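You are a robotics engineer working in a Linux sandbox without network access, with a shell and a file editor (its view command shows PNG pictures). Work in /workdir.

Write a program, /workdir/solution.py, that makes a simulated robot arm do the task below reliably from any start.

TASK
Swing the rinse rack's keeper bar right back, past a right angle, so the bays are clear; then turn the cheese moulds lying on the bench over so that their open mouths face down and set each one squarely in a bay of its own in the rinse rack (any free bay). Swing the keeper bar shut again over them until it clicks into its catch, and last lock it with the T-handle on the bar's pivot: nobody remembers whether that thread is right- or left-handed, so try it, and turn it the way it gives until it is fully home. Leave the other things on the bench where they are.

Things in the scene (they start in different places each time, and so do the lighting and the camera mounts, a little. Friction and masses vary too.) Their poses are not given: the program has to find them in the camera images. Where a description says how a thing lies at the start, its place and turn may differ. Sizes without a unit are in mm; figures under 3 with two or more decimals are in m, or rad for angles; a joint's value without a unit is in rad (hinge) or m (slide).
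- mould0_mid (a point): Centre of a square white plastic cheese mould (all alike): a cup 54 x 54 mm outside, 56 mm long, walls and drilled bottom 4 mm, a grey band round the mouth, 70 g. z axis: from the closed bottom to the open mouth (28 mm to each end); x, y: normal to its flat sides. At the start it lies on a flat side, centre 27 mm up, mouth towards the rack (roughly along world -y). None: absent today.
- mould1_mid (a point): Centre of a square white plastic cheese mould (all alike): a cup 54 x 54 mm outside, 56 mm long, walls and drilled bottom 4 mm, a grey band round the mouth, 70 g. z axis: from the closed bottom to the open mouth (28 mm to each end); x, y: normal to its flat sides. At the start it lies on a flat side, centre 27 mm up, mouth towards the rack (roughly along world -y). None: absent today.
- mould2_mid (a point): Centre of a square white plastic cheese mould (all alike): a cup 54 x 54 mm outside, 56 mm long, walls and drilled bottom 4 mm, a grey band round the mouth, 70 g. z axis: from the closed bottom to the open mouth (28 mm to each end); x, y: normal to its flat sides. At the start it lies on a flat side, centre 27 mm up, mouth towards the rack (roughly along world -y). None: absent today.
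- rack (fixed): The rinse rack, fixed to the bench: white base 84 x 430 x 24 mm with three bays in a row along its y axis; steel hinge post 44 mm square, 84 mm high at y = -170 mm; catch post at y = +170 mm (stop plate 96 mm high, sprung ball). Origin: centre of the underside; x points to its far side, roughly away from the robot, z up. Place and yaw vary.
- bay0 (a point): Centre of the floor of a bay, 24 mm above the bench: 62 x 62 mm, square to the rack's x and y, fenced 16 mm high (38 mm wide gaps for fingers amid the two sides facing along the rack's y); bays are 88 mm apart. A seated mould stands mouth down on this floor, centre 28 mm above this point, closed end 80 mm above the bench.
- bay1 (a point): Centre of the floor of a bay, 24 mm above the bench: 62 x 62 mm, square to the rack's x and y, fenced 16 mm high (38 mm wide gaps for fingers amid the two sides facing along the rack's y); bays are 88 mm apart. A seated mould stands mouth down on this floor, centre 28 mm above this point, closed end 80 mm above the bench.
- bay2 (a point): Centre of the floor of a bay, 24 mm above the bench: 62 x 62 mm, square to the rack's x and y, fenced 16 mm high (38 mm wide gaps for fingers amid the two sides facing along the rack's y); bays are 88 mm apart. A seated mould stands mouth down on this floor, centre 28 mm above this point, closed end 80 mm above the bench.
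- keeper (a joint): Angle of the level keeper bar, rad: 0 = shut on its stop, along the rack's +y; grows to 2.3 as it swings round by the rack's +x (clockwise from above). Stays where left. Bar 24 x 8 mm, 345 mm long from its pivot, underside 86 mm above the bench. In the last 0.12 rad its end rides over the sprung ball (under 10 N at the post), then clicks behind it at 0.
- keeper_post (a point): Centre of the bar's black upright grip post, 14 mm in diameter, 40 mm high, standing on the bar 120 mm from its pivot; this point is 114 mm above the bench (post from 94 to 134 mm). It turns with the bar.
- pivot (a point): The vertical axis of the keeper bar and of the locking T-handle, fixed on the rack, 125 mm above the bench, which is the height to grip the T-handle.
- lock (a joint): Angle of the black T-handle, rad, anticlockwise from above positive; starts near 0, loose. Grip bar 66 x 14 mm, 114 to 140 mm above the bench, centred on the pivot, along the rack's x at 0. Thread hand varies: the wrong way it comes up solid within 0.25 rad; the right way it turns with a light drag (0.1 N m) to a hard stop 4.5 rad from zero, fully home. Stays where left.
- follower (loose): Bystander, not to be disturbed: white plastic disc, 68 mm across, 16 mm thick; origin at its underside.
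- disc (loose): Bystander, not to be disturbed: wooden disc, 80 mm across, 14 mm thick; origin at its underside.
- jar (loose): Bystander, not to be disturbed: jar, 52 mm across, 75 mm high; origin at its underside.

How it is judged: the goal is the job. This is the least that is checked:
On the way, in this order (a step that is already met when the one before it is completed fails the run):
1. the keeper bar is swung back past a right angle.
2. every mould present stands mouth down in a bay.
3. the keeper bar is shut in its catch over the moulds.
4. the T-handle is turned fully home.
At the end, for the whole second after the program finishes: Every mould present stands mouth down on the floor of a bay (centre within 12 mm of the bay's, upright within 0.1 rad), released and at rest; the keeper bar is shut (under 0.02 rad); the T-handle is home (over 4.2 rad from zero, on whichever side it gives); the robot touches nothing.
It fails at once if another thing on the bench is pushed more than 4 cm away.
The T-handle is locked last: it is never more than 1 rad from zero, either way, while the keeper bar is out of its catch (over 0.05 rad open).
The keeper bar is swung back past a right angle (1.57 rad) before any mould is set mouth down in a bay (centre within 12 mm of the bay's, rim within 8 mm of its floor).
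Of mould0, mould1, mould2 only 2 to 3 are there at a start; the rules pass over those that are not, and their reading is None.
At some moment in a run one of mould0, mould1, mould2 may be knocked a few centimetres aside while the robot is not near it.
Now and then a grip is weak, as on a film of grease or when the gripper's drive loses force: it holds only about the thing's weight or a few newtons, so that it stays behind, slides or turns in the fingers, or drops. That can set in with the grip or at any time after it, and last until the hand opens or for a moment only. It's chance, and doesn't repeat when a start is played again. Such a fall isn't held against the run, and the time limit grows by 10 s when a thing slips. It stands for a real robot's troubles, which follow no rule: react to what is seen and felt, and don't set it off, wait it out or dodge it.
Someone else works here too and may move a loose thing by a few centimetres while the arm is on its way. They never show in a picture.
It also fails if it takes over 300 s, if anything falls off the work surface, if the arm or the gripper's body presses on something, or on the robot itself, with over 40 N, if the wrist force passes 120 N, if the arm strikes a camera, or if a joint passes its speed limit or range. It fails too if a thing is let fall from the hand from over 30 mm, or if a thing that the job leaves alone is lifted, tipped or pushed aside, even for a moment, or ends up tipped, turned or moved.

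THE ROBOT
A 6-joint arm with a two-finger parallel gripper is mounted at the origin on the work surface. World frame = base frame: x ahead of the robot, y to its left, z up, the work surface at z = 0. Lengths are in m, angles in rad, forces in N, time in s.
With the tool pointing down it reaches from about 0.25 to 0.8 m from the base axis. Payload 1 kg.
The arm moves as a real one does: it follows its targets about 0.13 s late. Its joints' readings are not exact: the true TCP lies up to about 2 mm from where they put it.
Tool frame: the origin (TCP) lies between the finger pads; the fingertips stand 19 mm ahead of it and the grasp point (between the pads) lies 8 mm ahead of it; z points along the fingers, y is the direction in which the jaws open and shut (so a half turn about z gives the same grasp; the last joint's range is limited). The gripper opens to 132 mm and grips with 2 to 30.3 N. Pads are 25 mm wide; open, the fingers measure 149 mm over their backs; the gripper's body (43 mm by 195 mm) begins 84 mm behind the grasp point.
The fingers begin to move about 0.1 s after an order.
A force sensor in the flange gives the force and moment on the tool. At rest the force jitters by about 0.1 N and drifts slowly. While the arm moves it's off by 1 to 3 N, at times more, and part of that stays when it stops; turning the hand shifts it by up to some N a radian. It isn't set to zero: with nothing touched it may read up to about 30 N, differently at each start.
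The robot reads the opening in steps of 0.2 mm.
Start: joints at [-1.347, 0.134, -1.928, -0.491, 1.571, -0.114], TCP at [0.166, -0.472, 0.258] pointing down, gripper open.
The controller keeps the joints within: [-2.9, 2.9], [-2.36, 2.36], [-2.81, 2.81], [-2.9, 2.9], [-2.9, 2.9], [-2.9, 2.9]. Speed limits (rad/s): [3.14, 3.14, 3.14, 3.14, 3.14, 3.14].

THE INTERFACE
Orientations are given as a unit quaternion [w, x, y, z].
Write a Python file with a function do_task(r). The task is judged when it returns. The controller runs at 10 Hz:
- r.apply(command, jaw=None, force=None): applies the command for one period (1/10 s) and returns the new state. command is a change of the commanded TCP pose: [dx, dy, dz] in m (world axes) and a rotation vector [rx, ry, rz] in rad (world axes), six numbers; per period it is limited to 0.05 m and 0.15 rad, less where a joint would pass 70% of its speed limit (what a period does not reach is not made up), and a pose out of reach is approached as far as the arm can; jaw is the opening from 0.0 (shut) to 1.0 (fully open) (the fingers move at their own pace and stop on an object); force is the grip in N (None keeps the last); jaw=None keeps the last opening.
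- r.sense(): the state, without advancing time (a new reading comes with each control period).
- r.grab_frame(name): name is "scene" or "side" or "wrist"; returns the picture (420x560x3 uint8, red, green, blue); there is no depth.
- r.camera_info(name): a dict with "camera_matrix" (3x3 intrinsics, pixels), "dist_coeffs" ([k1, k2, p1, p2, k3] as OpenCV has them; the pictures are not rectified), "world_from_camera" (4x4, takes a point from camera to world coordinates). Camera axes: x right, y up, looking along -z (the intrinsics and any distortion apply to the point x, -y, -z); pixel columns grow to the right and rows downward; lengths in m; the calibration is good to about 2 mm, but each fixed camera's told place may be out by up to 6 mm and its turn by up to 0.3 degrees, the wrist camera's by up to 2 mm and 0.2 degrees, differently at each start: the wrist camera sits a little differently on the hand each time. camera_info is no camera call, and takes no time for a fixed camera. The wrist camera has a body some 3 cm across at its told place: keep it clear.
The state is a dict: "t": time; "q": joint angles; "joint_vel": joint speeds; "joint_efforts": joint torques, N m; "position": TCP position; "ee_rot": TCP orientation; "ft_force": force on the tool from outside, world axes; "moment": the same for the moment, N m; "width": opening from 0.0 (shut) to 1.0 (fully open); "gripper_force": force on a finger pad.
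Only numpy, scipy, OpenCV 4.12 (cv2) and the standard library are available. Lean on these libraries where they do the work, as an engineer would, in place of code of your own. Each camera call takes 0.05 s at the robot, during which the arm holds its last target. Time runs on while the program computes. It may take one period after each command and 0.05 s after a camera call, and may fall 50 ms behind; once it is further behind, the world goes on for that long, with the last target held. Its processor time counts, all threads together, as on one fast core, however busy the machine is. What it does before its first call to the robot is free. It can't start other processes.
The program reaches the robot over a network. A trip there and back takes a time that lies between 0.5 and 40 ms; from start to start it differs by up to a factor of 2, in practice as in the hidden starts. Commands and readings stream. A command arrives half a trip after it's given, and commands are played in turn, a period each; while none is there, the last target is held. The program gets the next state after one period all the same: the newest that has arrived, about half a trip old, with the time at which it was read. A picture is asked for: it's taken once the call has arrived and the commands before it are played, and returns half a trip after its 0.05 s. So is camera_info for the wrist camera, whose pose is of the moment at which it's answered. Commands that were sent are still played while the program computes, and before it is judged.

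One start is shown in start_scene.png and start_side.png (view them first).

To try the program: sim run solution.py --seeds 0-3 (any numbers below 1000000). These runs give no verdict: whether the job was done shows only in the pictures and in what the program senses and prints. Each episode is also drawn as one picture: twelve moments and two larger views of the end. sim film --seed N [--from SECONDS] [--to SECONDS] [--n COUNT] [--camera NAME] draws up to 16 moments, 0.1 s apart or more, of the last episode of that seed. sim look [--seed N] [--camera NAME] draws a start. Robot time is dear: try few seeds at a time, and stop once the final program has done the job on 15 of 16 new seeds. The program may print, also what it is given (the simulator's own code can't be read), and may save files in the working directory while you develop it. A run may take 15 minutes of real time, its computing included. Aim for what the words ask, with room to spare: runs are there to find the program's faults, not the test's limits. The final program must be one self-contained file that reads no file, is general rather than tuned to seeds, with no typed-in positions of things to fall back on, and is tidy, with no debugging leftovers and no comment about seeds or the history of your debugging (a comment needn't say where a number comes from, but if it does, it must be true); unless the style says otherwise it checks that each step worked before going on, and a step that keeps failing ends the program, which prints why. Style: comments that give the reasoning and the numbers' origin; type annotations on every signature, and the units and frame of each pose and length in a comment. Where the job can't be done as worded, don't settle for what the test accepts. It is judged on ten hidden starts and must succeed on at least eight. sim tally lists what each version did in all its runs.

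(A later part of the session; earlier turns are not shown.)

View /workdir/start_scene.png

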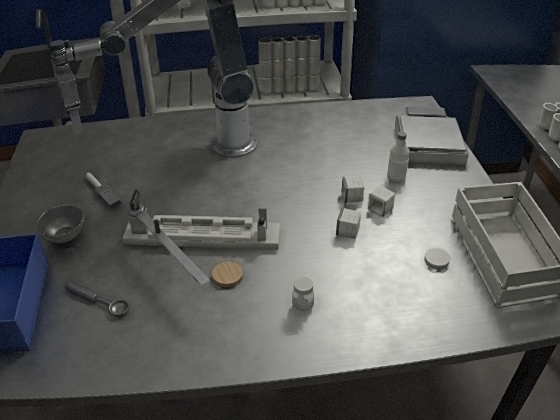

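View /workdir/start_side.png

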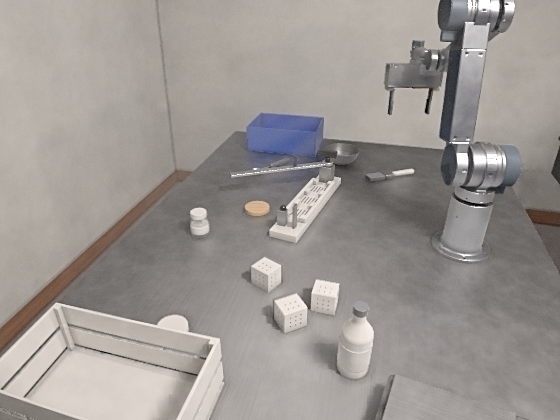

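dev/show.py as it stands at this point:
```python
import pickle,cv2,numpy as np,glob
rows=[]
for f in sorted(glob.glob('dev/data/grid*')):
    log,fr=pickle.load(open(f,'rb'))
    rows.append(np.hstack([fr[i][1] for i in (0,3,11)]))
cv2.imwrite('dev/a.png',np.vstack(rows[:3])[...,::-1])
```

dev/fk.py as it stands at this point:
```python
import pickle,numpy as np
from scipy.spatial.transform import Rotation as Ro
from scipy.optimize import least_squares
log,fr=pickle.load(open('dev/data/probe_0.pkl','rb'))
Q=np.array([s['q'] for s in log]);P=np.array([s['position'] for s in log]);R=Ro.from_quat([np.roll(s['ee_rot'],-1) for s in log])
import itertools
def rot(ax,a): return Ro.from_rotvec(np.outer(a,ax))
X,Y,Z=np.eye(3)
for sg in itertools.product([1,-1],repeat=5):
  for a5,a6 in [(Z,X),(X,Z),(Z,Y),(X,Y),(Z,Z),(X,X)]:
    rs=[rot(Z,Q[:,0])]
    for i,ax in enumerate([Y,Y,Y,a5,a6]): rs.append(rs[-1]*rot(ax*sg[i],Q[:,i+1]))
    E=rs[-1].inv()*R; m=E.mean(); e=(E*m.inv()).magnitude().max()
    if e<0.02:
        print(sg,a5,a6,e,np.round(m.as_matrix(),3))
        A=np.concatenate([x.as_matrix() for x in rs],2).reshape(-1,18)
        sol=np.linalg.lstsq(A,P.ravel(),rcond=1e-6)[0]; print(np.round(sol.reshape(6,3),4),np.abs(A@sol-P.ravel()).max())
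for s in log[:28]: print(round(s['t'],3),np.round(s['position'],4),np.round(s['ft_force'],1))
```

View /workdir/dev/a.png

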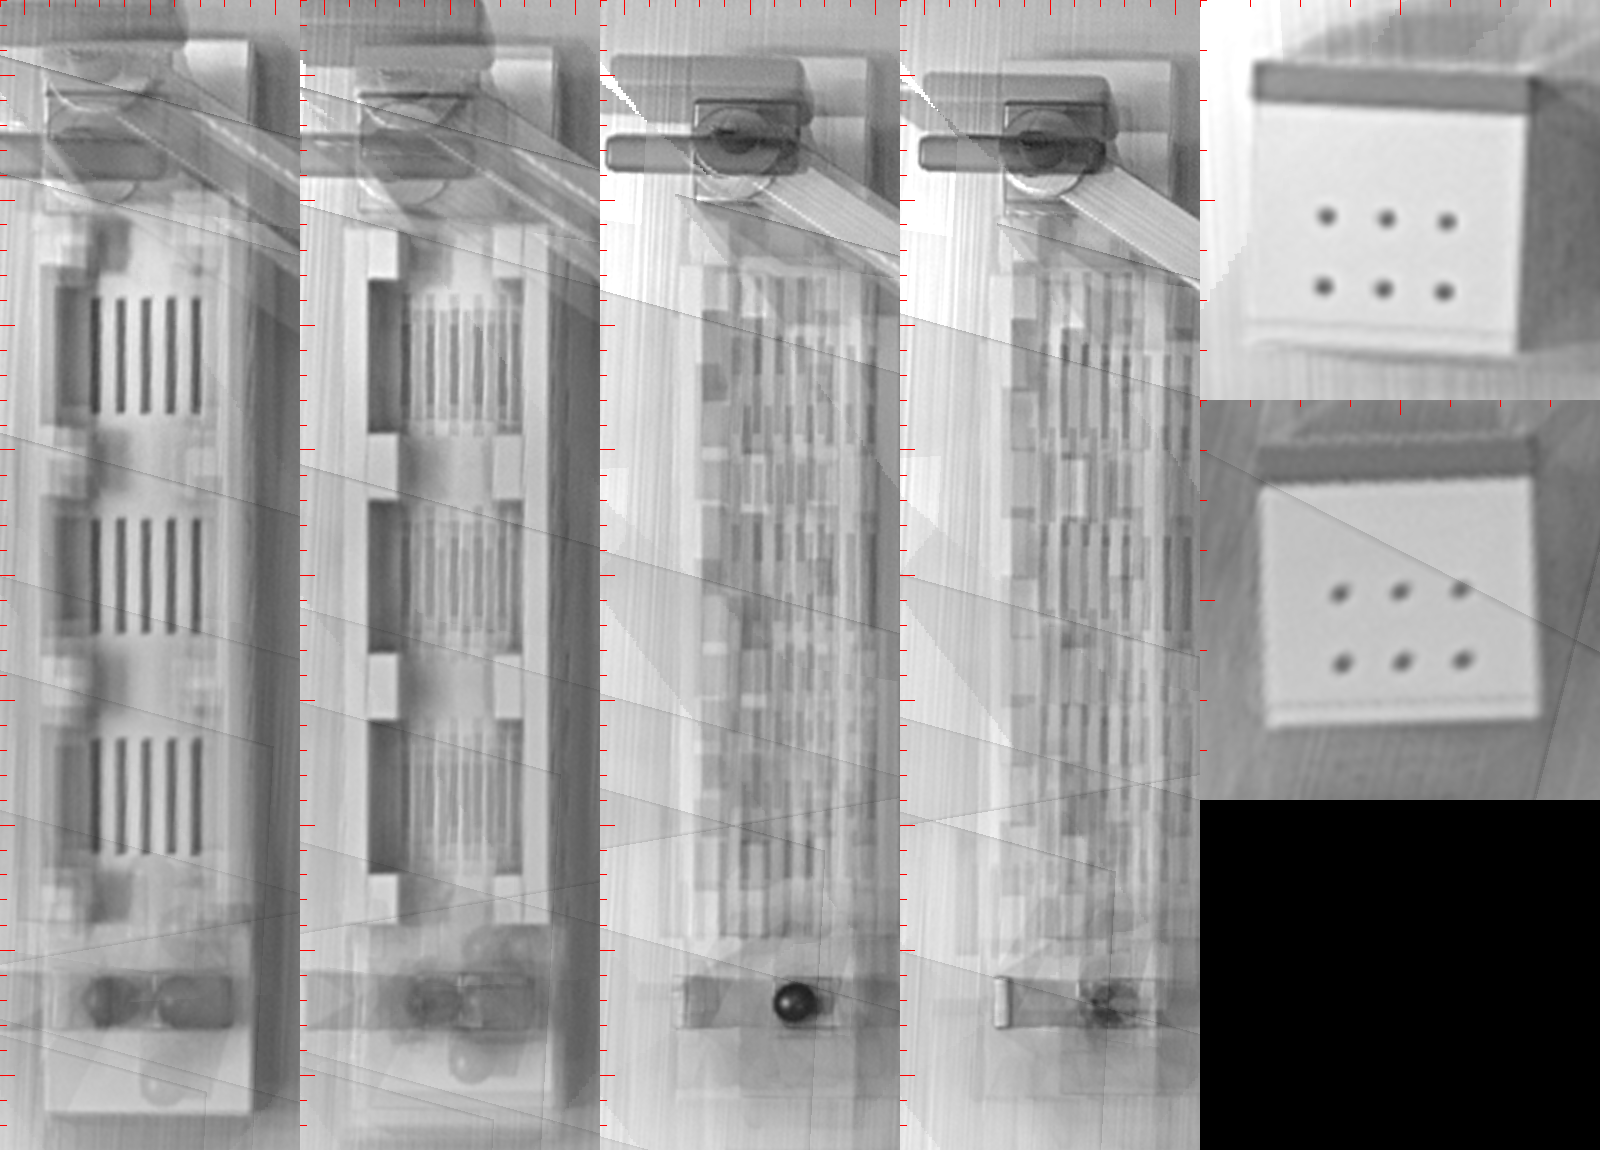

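```bash
cd /workdir; sed -i 's/np.round(sol.reshape(6,3),4)/np.round(sol.reshape(6,3),6).tolist()/; $d' dev/fk.py; python3 dev/fk.py | tail -1
cat > dev/p1.py <<'E'
"""Open the rinse rack, stand the cheese moulds mouth down in it, shut it and lock it.

Conventions: lengths are in m, angles in rad, forces in N and moments in N m. A pose is a
4x4 matrix that takes points from the thing's own frame to the world (= robot base) frame,
unless its comment names another frame. Sizes come from the task description unless they are
marked "measured": those were read off wrist-camera pictures rectified onto the face concerned.

Everything is located with the wrist camera, by fitting the things' markings and edges to the
pictures. Grasps are chosen by trying candidates against a model of the arm and of what was seen.
"""
from __future__ import annotations

import itertools
from dataclasses import dataclass
from typing import Any, Callable, Iterator, Optional, Sequence

import cv2
import numpy as np
from scipy.spatial import cKDTree
from scipy.spatial.transform import Rotation

Array = np.ndarray
X, Y, Z = np.eye(3)

# Rack frame: origin under the middle of the base, x to the far side, y along the bays, z up.
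BAY_Y = (-0.088, 0.0, 0.088)
BAY_FLOOR = 0.024
FENCE_HEIGHT = 0.016
PIVOT_Y = -0.170
POST_RADIUS = 0.120  # from the pivot to the keeper's grip post
# Mould frame: origin in the middle of the cup, z from the closed end to the mouth.
MOULD_HALF = np.array([0.027, 0.027, 0.028])
# Tool frame: origin at the TCP, z along the fingers, y the way the jaws move.
GRASP_AHEAD = 0.008
FULL_OPENING = 0.132


class TaskError(Exception):
    """A step that could not be completed; the message says why."""


# ------------------------------------------------------------------------------------ geometry

def pose(position: Sequence[float] = (0, 0, 0), turn: Sequence[float] = (0, 0, 0)) -> Array:
    """The pose with this position (m) and rotation vector (rad), both in the parent frame."""
    out = np.eye(4)
    out[:3, :3] = cv2.Rodrigues(np.array(turn, float))[0]
    out[:3, 3] = position
    return out


def spin(axis: Array, angle: float) -> Array:
    """A pure rotation by angle (rad) about a unit axis."""
    return pose(turn=axis * angle)


def carry(frame: Array, points: Array) -> Array:
    """Points (n x 3, m) given in a frame, expressed in that frame's parent."""
    return points @ frame[:3, :3].T + frame[:3, 3]


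def difference(start: Array, end: Array) -> Array:
    """Shift (m) and rotation vector (rad), in the parent's axes, from one pose to another."""
    turn = Rotation.from_matrix(end[:3, :3] @ start[:3, :3].T).as_rotvec()
    return np.r_[end[:3, 3] - start[:3, 3], turn]


def distance(first: Array, second: Array) -> float:
    """Distance (m) between the origins of two poses."""
    return float(np.linalg.norm(first[:3, 3] - second[:3, 3]))


def corners(centre: Sequence[float], half: Sequence[float]) -> Array:
    """The 8 corners (m) of a box, in the frame of its centre and half sizes."""
    return np.array(centre) + np.array(list(itertools.product((-1, 1), repeat=3))) * half


def hinge(rack: Array, angle: float) -> Array:
    """Frame on the pivot axis at bench level, turned anticlockwise from the rack's by angle.

    It is the T-handle's frame at the lock angle (grip along x), and the keeper's frame at
    minus the keeper angle (bar along y).
    """
    return rack @ pose((0, PIVOT_Y, 0), Z * angle)


# ---------------------------------------------------------------------------------- kinematics

# Link lengths (m), from a least-squares fit of reported TCP poses to reported joint angles.
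SHOULDER_HEIGHT, SIDE_OFFSET = 0.2508, 0.0568
UPPER_ARM, FOREARM, WRIST_LINK, WRIST_TO_TCP = 0.3629, 0.3313, 0.1562, 0.1966
FLANGE_TO_TOOL = np.array([[0, -1, 0, 0], [0, 0, -1, -WRIST_TO_TCP], [1, 0, 0, 0], [0, 0, 0, 1.0]])
# Well inside the controller's ranges (rad): this also keeps the elbow and the wrist off their
# singularities (joint 3 or 5 at 0) and the hand from folding back onto the forearm (joint 4).
JOINT_LOW = np.array([-2.0, -1.0, -2.65, -1.6, 0.45, -2.75])
JOINT_HIGH = np.array([2.0, 1.7, -0.35, 1.6, 2.7, 2.75])


def forward(q: Array) -> tuple[Array, Array, Array]:
    """Poses of the forearm, the wrist link (both at their near joint, z along them) and the TCP."""
    upper = spin(Z, q[0]) @ pose((0, SIDE_OFFSET, SHOULDER_HEIGHT), Y * q[1])
    fore = upper @ pose(Z * UPPER_ARM, -Y * q[2])
    link = fore @ pose(Z * FOREARM, Y * q[3])
    return fore, link, link @ pose(Z * WRIST_LINK, Z * q[4]) @ spin(Y, -q[5]) @ FLANGE_TO_TOOL


def inverse(tool: Array) -> Optional[Array]:
    """Joint angles (rad) for a TCP pose, elbow up as at the start; None if out of range."""
    flange = tool @ np.linalg.inv(FLANGE_TO_TOOL)
    x, y, z = flange[:3, 3]
    if np.hypot(x, y) < 2 * SIDE_OFFSET:
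        return None
    q1 = np.arctan2(y, x) - np.arcsin(SIDE_OFFSET / np.hypot(x, y))
    wrist = spin(Z, -q1) @ flange  # its rotation is Ry(pitch) Rz(q5) Ry(-q6)
    pitch = np.arctan2(wrist[2, 1], -wrist[0, 1])
    q5 = np.arccos(np.clip(wrist[1, 1], -1, 1))
    q6 = -np.arctan2(wrist[1, 2], wrist[1, 0])
    out = wrist[0, 3] - WRIST_LINK * np.sin(pitch)
    up = z - SHOULDER_HEIGHT - WRIST_LINK * np.cos(pitch)
    cosine = (out**2 + up**2 - UPPER_ARM**2 - FOREARM**2) / (2 * UPPER_ARM * FOREARM)
    if abs(cosine) > 1:
        return None
    bend = np.arccos(cosine)
    q2 = np.arctan2(out, up) - np.arctan2(FOREARM * np.sin(bend), UPPER_ARM + FOREARM * cosine)
    q = np.array([q1, q2, -bend, pitch - q2 - bend, q5, q6])
    return q if np.all((q > JOINT_LOW) & (q < JOINT_HIGH)) else None


def pointing_down(position: Sequence[float], yaw: float = 0.0) -> Array:
    """TCP pose at a world position (m), fingers down, the camera's side towards azimuth yaw."""
    return pose(position, Z * yaw) @ spin(X, np.pi)


def hand_boxes(opening: float) -> list[tuple[Array, Array]]:
    """Centre and half sizes (m, tool frame) of the two fingers and the gripper's body."""
    boxes = [(np.array([0, side * (opening / 2 + 0.00425), -0.0285]),
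              np.array([0.0125, 0.00425, 0.0475])) for side in (-1, 1)]
    # The body's 80 mm depth is an estimate from the side camera's picture.
    return boxes + [(np.array([0, 0, -0.116]), np.array([0.0215, 0.0975, 0.040]))]


# -------------------------------------------------------------------------------------- vision

class View:
    """One undistorted wrist picture with the place it was taken from."""

    def __init__(self, picture: Array, info: dict[str, Any], tool: Array, opening: float) -> None:
        """tool is the TCP pose and opening the gap between the jaws (m) when it was taken."""
        self.matrix = np.array(info["camera_matrix"])
        self.tool = tool
        # Camera pose, turned to OpenCV's axes (y down, z ahead).
        self.camera = np.array(info["world_from_camera"]) @ spin(X, np.pi)
        grey = cv2.undistort(cv2.cvtColor(picture, cv2.COLOR_RGB2GRAY), self.matrix,
                             np.array(info["dist_coeffs"]))
        # Differences of log brightness are contrasts, which the lighting hardly changes.
        self.image = np.log(grey.astype(np.float32) + 10)
        self.valid = np.zeros(grey.shape, np.uint8)
        self.valid[3:-3, 3:-3] = 1
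        for centre, half in hand_boxes(opening):  # padded by 3 mm for the camera's told place
            outline = self.pixels(carry(tool, corners(centre, half + 0.003))[
                corners(centre, half)[:, 2] > -0.12])
            cv2.fillConvexPoly(self.valid, cv2.convexHull(outline.astype(np.int32)), 0)

    def projection(self) -> Array:
        """3x4 matrix from world points (m) to homogeneous pixels."""
        return self.matrix @ np.linalg.inv(self.camera)[:3]

    def pixels(self, points: Array) -> Array:
        """Pixel column and row of world points (... x 3, m)."""
        matrix = self.projection()
        rays = points @ matrix[:, :3].T + matrix[:, 3]
        return (rays[..., :2] / np.maximum(rays[..., 2:], 1e-3)).astype(np.float32)

    def shows(self, points: Array) -> Array:
        """Which world points (n x 3, m) are in the picture and not behind the hand."""
        return sample(self.valid, self.pixels(points)[None], cv2.INTER_NEAREST)[0] > 0

    def plan(self, image: Array, area: Area, height: float) -> Array:
        """An image of this view redrawn from above, as if all of it lay at this height (m)."""
        cell_to_world = np.array([[area.cell, 0, area.x[0]], [0, area.cell, area.y[0]],
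                                  [0, 0, height], [0, 0, 1]])
        size = tuple(int((high - low) / area.cell) for low, high in (area.x, area.y))
        return cv2.warpPerspective(image, self.projection() @ cell_to_world, size,
                                   flags=cv2.INTER_LINEAR | cv2.WARP_INVERSE_MAP)

    def detail(self, fine: float, coarse: float) -> Array:
        """Contrast between two scales (pixels); zero where the hand is in the way."""
        weight = self.valid.astype(np.float32)
        level = blur(self.image * weight, coarse) / (blur(weight, coarse) + 1e-6)
        return (blur(self.image, fine) - level) * weight


@dataclass(frozen=True)
class Area:
    """A grid on the bench: world x range, world y range and cell size, all in m."""
    x: tuple[float, float]
    y: tuple[float, float]
    cell: float

    def place(self, column: Any, row: Any) -> tuple[Any, Any]:
        """World x and y (m) of cells."""
        return self.x[0] + column * self.cell, self.y[0] + row * self.cell


def blur(image: Array, sigma: float) -> Array:
    """Gaussian blur, sigma in pixels."""
    return cv2.GaussianBlur(image, (0, 0), sigma)


def sample(image: Array, pixels: Array, mode: int = cv2.INTER_LINEAR) -> Array:
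    """Image values at an m x n x 2 array of pixels; zero outside."""
    return cv2.remap(image, pixels, None, mode)


# A model is an array with one row per probe. A probe compares the brightness on two sides of a
# marking's or a face's edge. Columns, in the thing's frame: point (m), unit direction across the
# edge, the face's normal, and a flag: 1 if the direction is known to lead to the brighter side.

def edge(start: Sequence[float], end: Sequence[float], across: Array, normal: Array,
         count: int, signed: bool) -> Array:
    """Probes spread along a straight edge between two points (m, the thing's frame)."""
    share = (np.arange(count)[:, None] + 0.5) / count
    points = np.array(start) * (1 - share) + np.array(end) * share
    return np.c_[points, np.tile(np.r_[across, normal, signed], (count, 1))]


def rectangle(centre: Array, u: Array, v: Array, pitch: float, signed: bool) -> Array:
    """Outward probes, pitch (m) apart, round a face with half sides u, v (m) and normal u x v."""
    normal = np.cross(u, v) / np.linalg.norm(np.cross(u, v))
    return np.vstack([edge(centre + out - along, centre + out + along, out / np.linalg.norm(out),
                           normal, max(1, round(2 * np.linalg.norm(along) / pitch)), signed)
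                      for out, along in ((u, v), (-u, v), (v, u), (-v, u))])


def dark_spot(centre: Array, u: Array, v: Array, radius: float, count: int) -> Array:
    """Probes round a dark disc (m, the thing's frame) in the plane of the unit vectors u, v."""
    angles = np.arange(count)[:, None] * 2 * np.pi / count
    out = np.cos(angles) * u + np.sin(angles) * v
    return np.c_[centre + radius * out, out, np.tile(np.r_[np.cross(u, v), 1], (count, 1))]


# Measured markings (m). Mould: 4 mm holes and the width of the grey band. Bay floor: dark slots.
SIDE_HOLES = list(itertools.product((-0.012, 0, 0.012), (-0.002, -0.016)))  # across, along z
END_HOLES = list(itertools.product((-0.014, 0, 0.014), repeat=2))
HOLE_RADIUS, BAND = 0.002, 0.008
SLOT_X, SLOT_HALF = (-0.02, -0.01, 0, 0.01, 0.02), (0.002, 0.023)


def mould_model() -> Array:
    """Probes on the outlines, the holes and the band of a mould."""
    side, _, end = MOULD_HALF
    parts = [rectangle(Z * end, X * side, Y * side, 0.014, False),
             rectangle(Z * end, X * (side - 0.004), Y * (side - 0.004), 0.012, False),
             rectangle(-Z * end, Y * side, X * side, 0.014, False)]
    parts += [dark_spot(np.array([a, b, -end]), Y, X, HOLE_RADIUS, 4) for a, b in END_HOLES]
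    for normal in (X, Y, -X, -Y):
        u = np.cross(Z, normal)
        band = normal * side + Z * (end - BAND)
        parts += [rectangle(normal * side, u * side, Z * end, 0.014, False),
                  edge(band - u * side, band + u * side, -Z, normal, 8, True)]
        parts += [dark_spot(normal * side + u * a + Z * b, u, Z, HOLE_RADIUS, 4)
                  for a, b in SIDE_HOLES]
    return np.vstack(parts)


MOULD_MODEL = mould_model()
BAY_MODELS = [np.vstack([rectangle(np.array([x, y, BAY_FLOOR]), X * SLOT_HALF[0],
                                   Y * SLOT_HALF[1], 0.015, True) for x in SLOT_X]) for y in BAY_Y]
RACK_MODEL = np.vstack(BAY_MODELS + [edge((-0.04, side * 0.215, BAY_FLOOR),
                                          (0.04, side * 0.215, BAY_FLOOR), Y, Z, 8, False)
                                     for side in (-1, 1)])
KEEPER_MODEL = np.vstack([rectangle(np.array([0, 0.195, 0.094]), X * 0.012, Y * 0.150, 0.008, False),
                          dark_spot(np.array([0, POST_RADIUS, 0.134]), X, Y, 0.007, 16)])
HANDLE_MODEL = rectangle(Z * 0.140, X * 0.033, Y * 0.007, 0.004, True)


def scorer(views: Sequence[View], model: Array, near: Array, reach: float,
           hide: bool = True) -> Callable[[Array], Array]:
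    """A function that rates poses (k x 4 x 4) of a model: about 0 is no match, 1 a perfect one.

    Probes look reach (m) to either side of their edge. The pose `near` sets the picture's scale
    and, if hide is set, which probes face the camera and are clear of the hand.
    """
    seen = []
    for view in views:
        points = carry(near, model[:, :3])
        rays = view.camera[:3, 3] - points
        ranges = np.linalg.norm(rays, axis=1)
        facing = np.sum(model[:, 6:9] @ near[:3, :3].T * rays, axis=1) / ranges
        weight = np.clip(facing - 0.2, 0, 1) * view.shows(points) if hide else np.ones(len(model))
        if np.count_nonzero(weight) >= 20:
            probes = model[weight > 0]
            ends = np.vstack([probes[:, :3] + side * reach * probes[:, 3:6] for side in (1, -1)])
            image = blur(view.image, 0.5 * reach * view.matrix[0, 0] / np.median(ranges))
            seen.append((view, image, np.c_[ends, np.ones(len(ends))].T.astype(np.float32),
                         probes[:, 9] > 0, weight[weight > 0].astype(np.float32)))

    def rate(poses: Array) -> Array:
        """Weighted mean contrast over the probes, for each pose."""
        total = np.zeros(len(poses))
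        for view, image, ends, signed, weight in seen:
            rays = (view.projection() @ poses).astype(np.float32) @ ends
            pixels = np.dstack([rays[:, 0] / rays[:, 2], rays[:, 1] / rays[:, 2]])
            step = np.subtract(*np.hsplit(sample(image, pixels), 2))
            if not hide:
                step *= np.multiply(*np.hsplit(sample(view.valid, pixels, cv2.INTER_NEAREST), 2))
            # Contrast saturates, so that a few glaring edges cannot outvote the rest; an edge
            # of unknown sign counts half, as any clutter supplies those.
            step /= np.abs(step) + 0.15
            total += np.where(signed, step, 0.5 * np.abs(step)) @ weight
        return total / max(sum(entry[4].sum() for entry in seen), 1e-6)

    return rate


def fit(views: Sequence[View], model: Array, start: Array, spread: Sequence[float],
        axes: Array = np.eye(3)) -> tuple[Array, float]:
    """Refine a pose by the cross-entropy method, coarse then fine; returns it with its rating.

    spread is the uncertainty of the shift (m) along, and the turn (rad) about, the columns of
    `axes` (world frame); a zero holds that freedom fixed.
    """
    random = np.random.default_rng(0)
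    best, rating = start, 0.0
    for reach, scale in ((0.003, 1.0), (0.0015, 0.35)):
        rate = scorer(views, model, best, reach)
        mean, sigma = np.zeros(6), np.array(spread) * scale
        for _ in range(7):
            tries = random.normal(mean, sigma, (25 * np.count_nonzero(spread), 6))
            tries[0] = mean
            elite = tries[np.argsort(-rate(displaced(best, tries, axes)))[:len(tries) // 7]]
            mean, sigma = elite.mean(0), 0.7 * elite.std(0) + 0.3 * sigma
        best = displaced(best, mean[None], axes)[0]
        rating = float(rate(best[None])[0])
    return best, rating


def displaced(start: Array, steps: Array, axes: Array) -> Array:
    """Copies of a pose moved by each row of steps: shift (m) and turn (rad) in the given axes."""
    poses = np.tile(start, (len(steps), 1, 1))
    poses[:, :3, :3] = Rotation.from_rotvec(steps[:, 3:] @ axes.T).as_matrix() @ start[:3, :3]
    poses[:, :3, 3] += steps[:, :3] @ axes.T
    return poses


def match(plan: Array, template: Array, yaws: Array) -> tuple[Array, Array]:
    """Best correlation of a square template centred on each cell of a plan, and its yaw (rad)."""
    size = len(template)
    padded = cv2.copyMakeBorder(plan, *[size // 2] * 4, cv2.BORDER_CONSTANT)
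    scores = np.array([cv2.matchTemplate(padded, cv2.warpAffine(
        template, cv2.getRotationMatrix2D((size // 2, size // 2), -np.degrees(yaw), 1),
        (size, size)), cv2.TM_CCORR) for yaw in yaws])
    # Normalised here, with a floor on the contrast, so that blank bench cannot match by chance.
    energy = cv2.boxFilter(plan**2, -1, (size, size), normalize=False) + (0.015 * size)**2
    return scores.max(0) / np.sqrt(energy * np.sum(template**2)), yaws[scores.argmax(0)]


def draw(size: float, cell: float, shade: Callable[[Array, Array], Array]) -> Array:
    """Zero-mean square template (side and cell in m) of the log brightness shade(x, y)."""
    count = int(size / cell) // 2 * 2 + 1
    line = (np.arange(4 * count) - (4 * count - 1) / 2) * cell / 4
    image = cv2.resize(shade(*np.meshgrid(line, line)).astype(np.float32), (count, count),
                       interpolation=cv2.INTER_AREA)
    return blur(image, 0.7) - blur(image, 0.004 / cell)


def find_rack(views: Sequence[View]) -> tuple[Array, float]:
    """Pose and rating of the rack, found by the slots in its three bay floors."""
    area = Area((0.25, 0.80), (-0.40, 0.40), 0.002)  # the arm's reach, ahead of it
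    plan = sum(view.plan(view.detail(0.8, 4), area, BAY_FLOOR) for view in views)
    plan /= np.maximum(sum(view.plan(view.valid, area, BAY_FLOOR) for view in views), 1)
    template = draw(0.25, area.cell, lambda x, y: -1.0 * (
        (np.min([abs(x - slot) for slot in SLOT_X], 0) < SLOT_HALF[0])
        & (np.min([abs(y - bay) for bay in BAY_Y], 0) < SLOT_HALF[1])))
    scores, yaws = match(plan, template, np.arange(-0.8, 0.8, 0.02))
    row, column = np.unravel_index(scores.argmax(), scores.shape)
    start = pose((*area.place(column, row), 0), Z * yaws[row, column])
    return fit(views, RACK_MODEL, start, (0.002, 0.002, 0, 0, 0, 0.01))


def find_angle(views: Sequence[View], model: Array, rack: Array,
               angles: Array) -> tuple[float, float]:
    """The best of these hinge angles (rad) for a part that turns on the pivot, and its rating."""
    poses = np.array([hinge(rack, angle) for angle in angles])
    ratings = scorer(views, model, hinge(rack, 0), 0.003, hide=False)(poses)
    return float(angles[ratings.argmax()]), float(ratings.max())


def spots(x: Array, y: Array, centres: Sequence[tuple[float, float]]) -> Array:
    """Which of the points x, y (m) lie in one of the holes at these centres."""
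    return np.any([np.hypot(x - a, y - b) < HOLE_RADIUS for a, b in centres], 0)


def mould_faces(cell: float) -> list[tuple[Array, Array, Array]]:
    """For a side, the closed end and the mouth on top: template, yaws to try, mould's rotation."""
    def within(x: Array, y: Array, half: float) -> Array:
        """Which points lie in a centred square of this half side (m)."""
        return np.maximum(abs(x), abs(y)) < half

    # The holes are the surest sign; the outline is drawn faintly, as the bench may be as bright.
    side = draw(0.066, cell, lambda x, y: 0.25 * (within(x, y, 0.0275) & (y < 0.028 - BAND))
                - spots(x, y, SIDE_HOLES))
    end = draw(0.066, cell, lambda x, y: 0.25 * within(x, y, 0.027) - spots(x, y, END_HOLES))
    mouth = draw(0.066, cell, lambda x, y: 1.0 * within(x, y, 0.023) - within(x, y, 0.027))
    quarter = np.arange(0, np.pi / 2, np.pi / 18)
    return [(side, np.arange(0, 2 * np.pi, np.pi / 18), spin(X, -np.pi / 2)),
            (end, quarter, spin(X, np.pi)), (mouth, quarter, np.eye(4))]


PLAN_CELL = 0.002  # m: half a hole's width
MOULD_FACES = mould_faces(PLAN_CELL)
MOULD_RATING = 0.30  # TODO


def mould_guesses(view: View, height: float) -> Iterator[tuple[float, Array]]:
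    """Correlation and pose of each likely mould whose top face is at about this height (m)."""
    eye = view.camera[:3, 3]
    middle = eye + view.camera[:3, 2] * (height - eye[2]) / min(view.camera[2, 2], -0.5)
    half = 0.85 * (eye[2] - height)  # about the picture's half width on that plane
    area = Area((middle[0] - half, middle[0] + half), (middle[1] - half, middle[1] + half),
                PLAN_CELL)
    scale = view.matrix[0, 0] / np.linalg.norm(middle - eye)  # pixels per m
    plan = view.plan(view.detail(0.001 * scale, 0.004 * scale), area, height)
    for template, yaws, rotation in MOULD_FACES:
        scores, best_yaws = match(plan, template, yaws)
        peaks = (scores == cv2.dilate(scores, np.ones((15, 15)))) & (scores > 0.38)
        for row, column in zip(*np.nonzero(peaks)):
            yield scores[row, column], pose((*area.place(column, row), height - MOULD_HALF[0]),
                                            Z * best_yaws[row, column]) @ rotation


def refine_mould(views: Sequence[View], guess: Array) -> tuple[Array, float]:
    """Pose and rating of a mould near a guess, set level if it rests flat on the bench."""
    mould, rating = fit(views, MOULD_MODEL, guess, (0.003, 0.003, 0.004, 0.07, 0.07, 0.07))
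    axis = np.abs(mould[2, :3]).argmax()
    up = mould[:3, axis] * np.sign(mould[2, axis])
    if up[2] > np.cos(0.2) and abs(mould[2, 3] - MOULD_HALF[axis]) < 0.010:
        level = mould.copy()
        level[:3, :3] = Rotation.align_vectors([Z], [up])[0].as_matrix() @ mould[:3, :3]
        level[2, 3] = MOULD_HALF[axis]
        level, level_rating = fit(views, MOULD_MODEL, level, (0.003, 0.003, 0, 0, 0, 0.04))
        if level_rating > 0.9 * rating:
            return level, level_rating
    return mould, rating


def find_moulds(views: Sequence[View], heights: Sequence[float]) -> list[Array]:
    """Poses of the moulds in these views whose top faces are near one of the heights (m)."""
    guesses = [(score, guess, view) for view in views for height in heights
               for score, guess in mould_guesses(view, height)]
    found: list[tuple[float, Array]] = []
    for score, guess, view in sorted(guesses, key=lambda entry: -entry[0])[:30]:
        if any(distance(guess, other) < 0.04 and rating > 0.4 for rating, other in found):
            continue
        mould, rating = refine_mould([view], guess)
        DEBUG.append((round(float(score), 2), round(rating, 2), mould[:3, 3].round(4), mould[:3, 2].round(2)))
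        if rating > MOULD_RATING:
            found.append((rating, mould))
    moulds: list[Array] = []
    for _, mould in sorted(found, key=lambda entry: -entry[0]):
        if all(distance(mould, other) > 0.045 for other in moulds):
            moulds.append(mould)
    return moulds


def find_clutter(views: Sequence[View]) -> Array:
    """World points (n x 3, m) on the tops of whatever stands on the bench, by plane sweep.

    Redrawn on a level plane, the views agree only where there is a surface at that height.
    """
    area = Area((0.10, 0.90), (-0.30, 0.75), 0.003)
    details = [view.detail(1.5, 6) for view in views]
    heights = np.arange(0, 0.22, 0.007)
    agreement = []
    for height in heights:
        plans = [view.plan(detail, area, height) for view, detail in zip(views, details)]
        count = blur(sum(view.plan(view.valid, area, height) for view in views)
                     .astype(np.float32), 2)
        power = sum(plan**2 for plan in plans)
        # Mean correlation over all pairs of views, with a floor of 2 % on the contrast.
        pairs = np.maximum(count - 1, 1)
        agreement.append(blur(sum(plans)**2 - power, 2) * (count > 2.5)
                         / (pairs * (blur(power, 2) + count * 0.02**2) + 1e-9))
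    best = np.argmax(agreement, 0)
    solid = (np.max(agreement, 0) > 0.55) & (best >= 2)
    rows, columns = np.nonzero(cv2.morphologyEx(solid.astype(np.uint8), cv2.MORPH_OPEN,
                                                np.ones((2, 2))))
    return np.c_[(*area.place(columns, rows), heights[best[rows, columns]])]

DEBUG = []
E
cat > dev/t1.py <<'E'
import sys,pickle,glob,time
from p1 import *
import p1
cv2.setNumThreads(1)
def tool(s):
    T=np.eye(4);T[:3,:3]=Rotation.from_quat(np.roll(s['ee_rot'],-1)).as_matrix();T[:3,3]=s['position'];return T
ims=[]
for f in sorted(glob.glob('dev/data/grid*'))+['dev/data/probe_0.pkl']:
    log,fr=pickle.load(open(f,'rb'))
    s=log[50];print(f,np.abs(forward(s['q'])[2]-tool(s)).max(),np.abs(inverse(tool(s))-s['q']).max())
    vs=[View(x[1],x[2],tool(x[3]),x[3]['width']*.132) for x in fr if x[0]=='wrist']
    t=time.process_time();rack,sc=find_rack(vs);print('rack',difference(np.eye(4),rack).round(4),sc,time.process_time()-t)
    for v in vs[:4]:
        a,b=fit([v],RACK_MODEL,rack,(.002,.002,.002,0,0,.005));print('   ',(difference(rack,a)*1e3).round(1),round(b,2))
    print('bar',find_angle(vs[:3],KEEPER_MODEL,rack,-np.arange(-.05,2.35,.004)),'T',find_angle(vs[:2],HANDLE_MODEL,rack,np.arange(-1.57,1.57,.02)))
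    t=time.process_time();DEBUG.clear();ms=find_moulds(vs,[0.055]);print(len(ms),time.process_time()-t)
    for d in DEBUG:print('  ',d)
    t=time.process_time();c=find_clutter(vs);print('clutter',len(c),time.process_time()-t)
    im=np.zeros((1050,800),np.uint8)
    for x,y,z in c: cv2.circle(im,(int((x-.1)*1e3),int((y+.3)*1e3)),2,int(30+z*1000),-1)
    ims.append(cv2.applyColorMap(im,cv2.COLORMAP_TURBO)*(im>0)[...,None])
cv2.imwrite('dev/a.png',cv2.resize(np.hstack(ims[:3]),None,fx=.7,fy=.7))
v=vs[-1];cv2.imwrite('dev/b.png',np.hstack([np.uint8(np.exp(v.image)-10)//(2-v.valid) for v in (vs[1],vs[-1])]))
E
OMP_NUM_THREADS=1 python3 dev/t1.py
```

View /workdir/dev/a.png

View /workdir/dev/b.png

```text
[[-0.0, 0.01419, 0.25078], [-0.0, 0.01419, 0.36287], [-0.0, 0.01419, 0.33133], [-0.0, 0.01419, 0.07808], [0.0, -0.0983, 0.07808], [0.0, -0.0983, -0.0]] 4.440892098500626e-16
dev/data/grid_162045.pkl 5.7153327657488706e-05 0.00021324804058120428
rack [ 0.4416 -0.0809  0.      0.      0.     -0.1111] 0.7150862699232663 0.340195521
    [-1.1  0.9 -1.1  0.   0.   0.6] 0.69
    [-0.1  0.2  0.   0.   0.   2.8] 0.75
    [-0.2 -0.1  0.6  0.   0.   1.2] 0.77
    [1.8 0.9 3.  0.  0.  0. ] 0.72
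bar (-0.5540000000000005, 0.3044182621702856) T (0.010000000000001341, 0.3975440740585327)
2 1.016578731
   (0.6, 0.65, array([0.3886, 0.3882, 0.027 ]), array([ 0.11, -0.99, -0.  ]))
   (0.53, 0.54, array([0.6368, 0.0949, 0.027 ]), array([-0.41, -0.91,  0.  ]))
   (0.47, 0.11, array([0.4586, 0.73  , 0.028 ]), array([0., 0., 1.]))
   (0.46, 0.1, array([0.523 , 0.7308, 0.028 ]), array([-0., -0.,  1.]))
   (0.45, 0.19, array([0.5333, 0.784 , 0.028 ]), array([-0., -0.,  1.]))
   (0.44, 0.14, array([0.5084, 0.6362, 0.028 ]), array([-0., -0.,  1.]))
   (0.43, 0.08, array([0.5565, 0.7301, 0.028 ]), array([-0., -0.,  1.]))
   (0.42, 0.17, array([0.5844, 0.7852, 0.028 ]), array([-0., -0.,  1.]))
   (0.42, 0.12, array([0.5109, 0.7289, 0.028 ]), array([ 0., -0.,  1.]))
   (0.41, 0.11, array([0.2758, 0.5543, 0.028 ]), array([ 0., -0.,  1.]))
   (0.41, 0.14, array([0.4848, 0.6489, 0.028 ]), array([ 0., -0.,  1.]))
   (0.4, 0.14, array([0.4328, 0.6697, 0.028 ]), array([-0.,  0.,  1.]))
   (0.4, 0.1, array([0.4585, 0.6606, 0.028 ]), array([-0., -0.,  1.]))
   (0.4, 0.11, array([0.4586, 0.6334, 0.028 ]), array([-0.,  0.,  1.]))
clutter 6272 0.5835145339999999
dev/data/grid_162786.pkl 5.715562261965346e-05 0.00021324058168481486
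rack [ 0.4755 -0.0076  0.      0.      0.     -0.0538] 0.7008750541926957 0.2571479489999997
    [-0.7  1.1  0.   0.   0.   4.3] 0.76
    [-0.2  0.5  0.1  0.   0.   4.3] 0.73
    [0.3 0.2 1.9 0.  0.  3. ] 0.76
    [1.3 0.5 3.  0.  0.  3.3] 0.71
bar (-0.9780000000000009, 0.232929988783233) T (0.05000000000000138, 0.5989330768585205)
3 0.9924092820000001
   (0.54, 0.52, array([0.5813, 0.3101, 0.027 ]), array([ 0.62, -0.78,  0.  ]))
   (0.54, 0.57, array([0.6043, 0.1577, 0.027 ]), array([-0.28, -0.96,  0.  ]))
   (0.53, 0.62, array([0.3611, 0.4266, 0.027 ]), array([ 0.1, -1. ,  0. ]))
   (0.52, 0.12, array([0.5423, 0.6583, 0.028 ]), array([ 0., -0.,  1.]))
   (0.5, 0.13, array([0.5316, 0.6431, 0.028 ]), array([-0.,  0.,  1.]))
   (0.5, 0.13, array([0.5309, 0.7293, 0.028 ]), array([ 0., -0.,  1.]))
   (0.43, 0.17, array([0.5393, 0.785 , 0.028 ]), array([0., 0., 1.]))
   (0.43, 0.16, array([0.6237, 0.5875, 0.028 ]), array([-0., -0.,  1.]))
   (0.42, 0.16, array([0.6639, 0.5874, 0.028 ]), array([-0.,  0.,  1.]))
   (0.42, 0.16, array([0.6151, 0.5874, 0.028 ]), array([-0., -0.,  1.]))
clutter 5818 0.5892749369999999
dev/data/grid_163253.pkl 5.7153199183812564e-05 0.00021324786147647323
rack [ 0.5563 -0.0885  0.      0.      0.     -0.0881] 0.687410048600281 0.3221581140000005
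    [-0.4  0.2 -1.9  0.   0.   1.4] 0.73
    [-0.3 -0.6 -1.9  0.   0.   2.8] 0.71
    [0.5 0.3 1.2 0.  0.  0.4] 0.67
    [ 0.9  1.1  2.7  0.   0.  -0.4] 0.7
bar (-0.02200000000000006, 0.1909913951847829) T (0.09000000000000141, 0.2582120656967163)
2 1.0237937539999997
   (0.55, 0.58, array([0.444 , 0.3303, 0.027 ]), array([-0.26, -0.96,  0.  ]))
   (0.52, 0.63, array([0.5681, 0.2507, 0.027 ]), array([ 0.57, -0.82, -0.  ]))
   (0.47, 0.2, array([0.4624, 0.7856, 0.028 ]), array([-0., -0.,  1.]))
   (0.43, 0.16, array([0.5869, 0.5334, 0.028 ]), array([ 0., -0.,  1.]))
   (0.43, 0.22, array([0.1705, 0.5663, 0.028 ]), array([-0., -0.,  1.]))
   (0.43, 0.18, array([0.6331, 0.5285, 0.028 ]), array([ 0., -0.,  1.]))
   (0.41, 0.14, array([0.7105, 0.5279, 0.0387]), array([-0.13,  0.03,  0.99]))
   (0.41, 0.18, array([0.6144, 0.5282, 0.0341]), array([0.21, 0.06, 0.98]))
   (0.41, 0.19, array([0.2362, 0.642 , 0.028 ]), array([-0.,  0.,  1.]))
   (0.41, 0.18, array([0.6568, 0.532 , 0.028 ]), array([ 0., -0.,  1.]))
   (0.4, 0.16, array([0.6086, 0.535 , 0.028 ]), array([-0., -0.,  1.]))
   (0.4, 0.18, array([0.5457, 0.5325, 0.028 ]), array([ 0., -0.,  1.]))
   (0.4, 0.16, array([0.6858, 0.5252, 0.0311]), array([-0.21,  0.08,  0.97]))
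   (0.4, 0.15, array([0.5889, 0.5312, 0.028 ]), array([ 0., -0.,  1.]))
   (0.4, 0.24, array([0.201 , 0.7277, 0.028 ]), array([-0.,  0.,  1.]))
clutter 5142 0.5940658480000005
dev/data/probe_0.pkl 6.185828525551162e-05 0.0002094977427933853
rack [ 0.5608 -0.0727  0.      0.      0.      0.1755] 0.6888155311659554 0.2502673959999999
    [-1.4  2.   1.4  0.   0.   3.1] 0.0
    [-1.1  0.5 -0.6  0.   0.   6.7] 0.75
    [-0.   0.   0.4  0.   0.   5.7] 0.73
    [-0.  -0.   1.   0.   0.  -2.7] 0.68
bar (-0.0020000000000000434, 0.10477896450328178) T (-0.029999999999998694, 0.09821672439575195)
2 0.6213091789999998
   (0.64, 0.61, array([0.3619, 0.2495, 0.027 ]), array([ 0.06, -1.  ,  0.  ]))
   (0.55, 0.59, array([0.6132, 0.2967, 0.027 ]), array([-0.16, -0.99,  0.  ]))
   (0.4, 0.18, array([ 0.2692, -0.3709,  0.0171]), array([0.02, 0.12, 0.99]))
   (0.39, 0.19, array([ 0.2873, -0.3471,  0.028 ]), array([-0.,  0.,  1.]))
clutter 3978 0.41474798899999943
```

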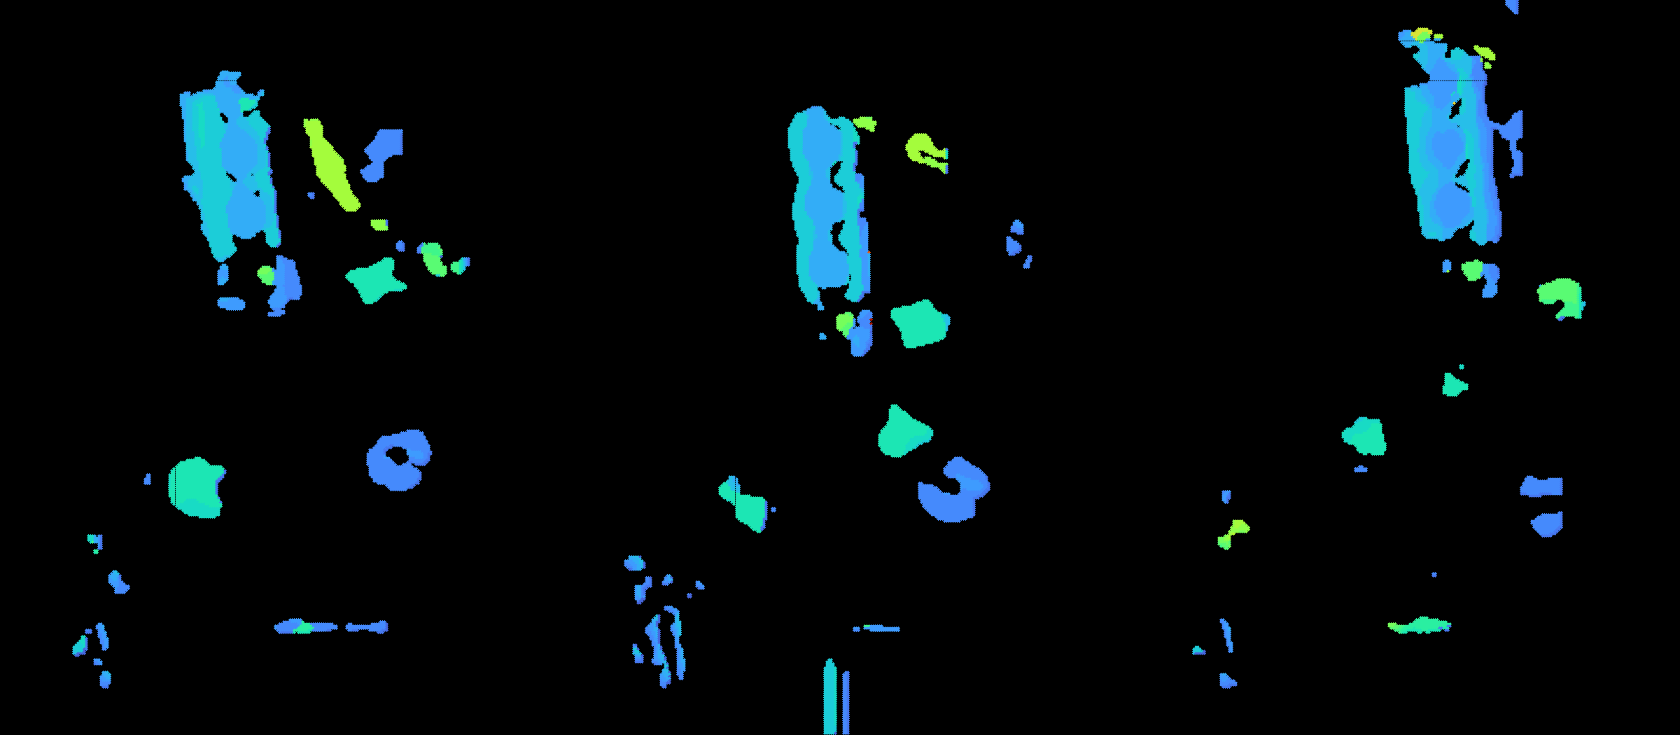

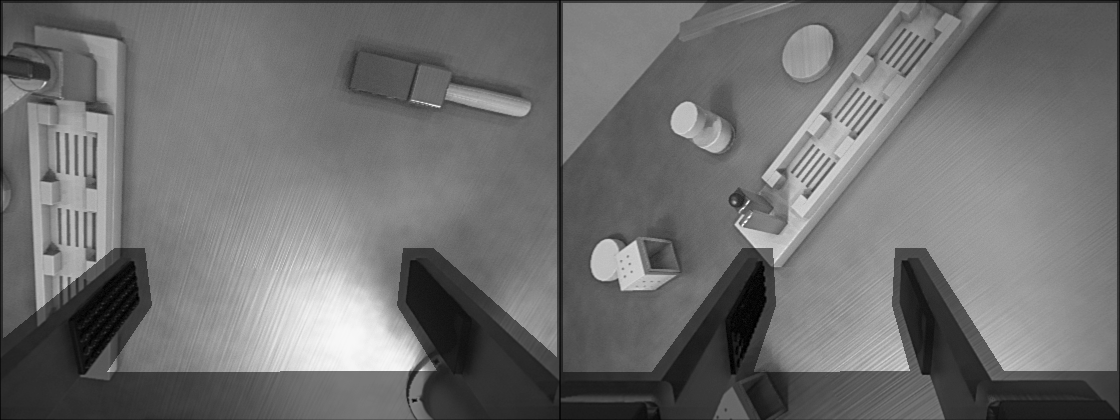

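```bash
cd /workdir; python3 - <<'E'
s=open('dev/p1.py').read()
a=s.index("def find_clutter");b=s.index("DEBUG = []")
s=s[:a]+'''def find_clutter(views: Sequence[View]) -> Array:
    """World points (n x 3, m) on the edges of whatever stands on the bench, by plane sweep.

    Each view is compared with the ones taken just before and after it. Carried over by way of a
    level plane, they both agree with it only where there is a surface at that plane's height.
    """
    heights = np.arange(0, 0.22, 0.005)
    halve = np.diag([0.5, 0.5, 1])  # half resolution is plenty, and four times as quick
    details = [view.detail(1.2, 6)[::2, ::2].copy() for view in views]
    points = []
    for index, (view, own) in enumerate(zip(views, details)):
        others = sorted(range(len(views)), key=lambda k: distance(views[k].camera, view.camera))[1:5]
        power = blur(own**2, 2) + 0.012**2  # the floor keeps blank surfaces from matching
        agreement = []
        for height in heights:
            plane = np.array([[1, 0, 0], [0, 1, 0], [0, 0, height], [0, 0, 1]])
            to_plane = np.linalg.inv(halve @ view.projection() @ plane)
            pairs = []
            for k in others:
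                other = cv2.warpPerspective(
                    details[k], halve @ views[k].projection() @ plane @ to_plane, own.shape[::-1],
                    flags=cv2.INTER_LINEAR | cv2.WARP_INVERSE_MAP)
                pairs.append(blur(own * other, 2) / np.sqrt(power * (blur(other**2, 2) + 0.012**2)))
            agreement.append(np.sort(pairs, 0)[-2])
        agreement = np.array(agreement)
        best = agreement.max(0)
        solid = (best > 0.7) & (best > agreement[:2].max(0) + 0.25)
        rows, columns = np.nonzero(cv2.erode(solid.astype(np.uint8), np.ones((2, 2))))
        rays = np.c_[2 * columns, 2 * rows, np.ones(len(rows))] @ np.linalg.inv(view.projection()[:, :3]).T
        eye = view.camera[:3, 3]
        points.append(eye + rays * ((heights[agreement.argmax(0)[rows, columns]] - eye[2]) / rays[:, 2])[:, None])
    keep=[]
    for k,p in enumerate(points):
        tree=cKDTree(np.vstack(points[:k]+points[k+1:]))
        keep.append(p[tree.query(p,distance_upper_bound=0.01)[0]<0.006])
    p=np.vstack(keep)
    return p[np.argsort(p[:,2])]

'''+s[b:]
s=s.replace('''        for centre, half in hand_boxes(opening):  # padded by 3 mm for the camera's told place
            outline = self.pixels(carry(tool, corners(centre, half + 0.003))[
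                corners(centre, half)[:, 2] > -0.12])
''','''        for centre, half in hand_boxes(opening)[:2]:  # padded by 3 mm for the camera's told place
            outline = self.pixels(carry(tool, corners(centre, half + 0.003)))
''').replace("self.valid[3:-3, 3:-3] = 1","self.valid[3:-20, 3:-3] = 1  # the gripper's body shows along the bottom")
open('dev/p1.py','w').write(s)
E
OMP_NUM_THREADS=1 python3 dev/t1.py | grep clutter
```

View /workdir/dev/a.png

```text
clutter 35033 3.525011096
clutter 42292 3.3517000260000005
clutter 36949 3.2946502869999996
clutter 13584 2.2020125370000017
```

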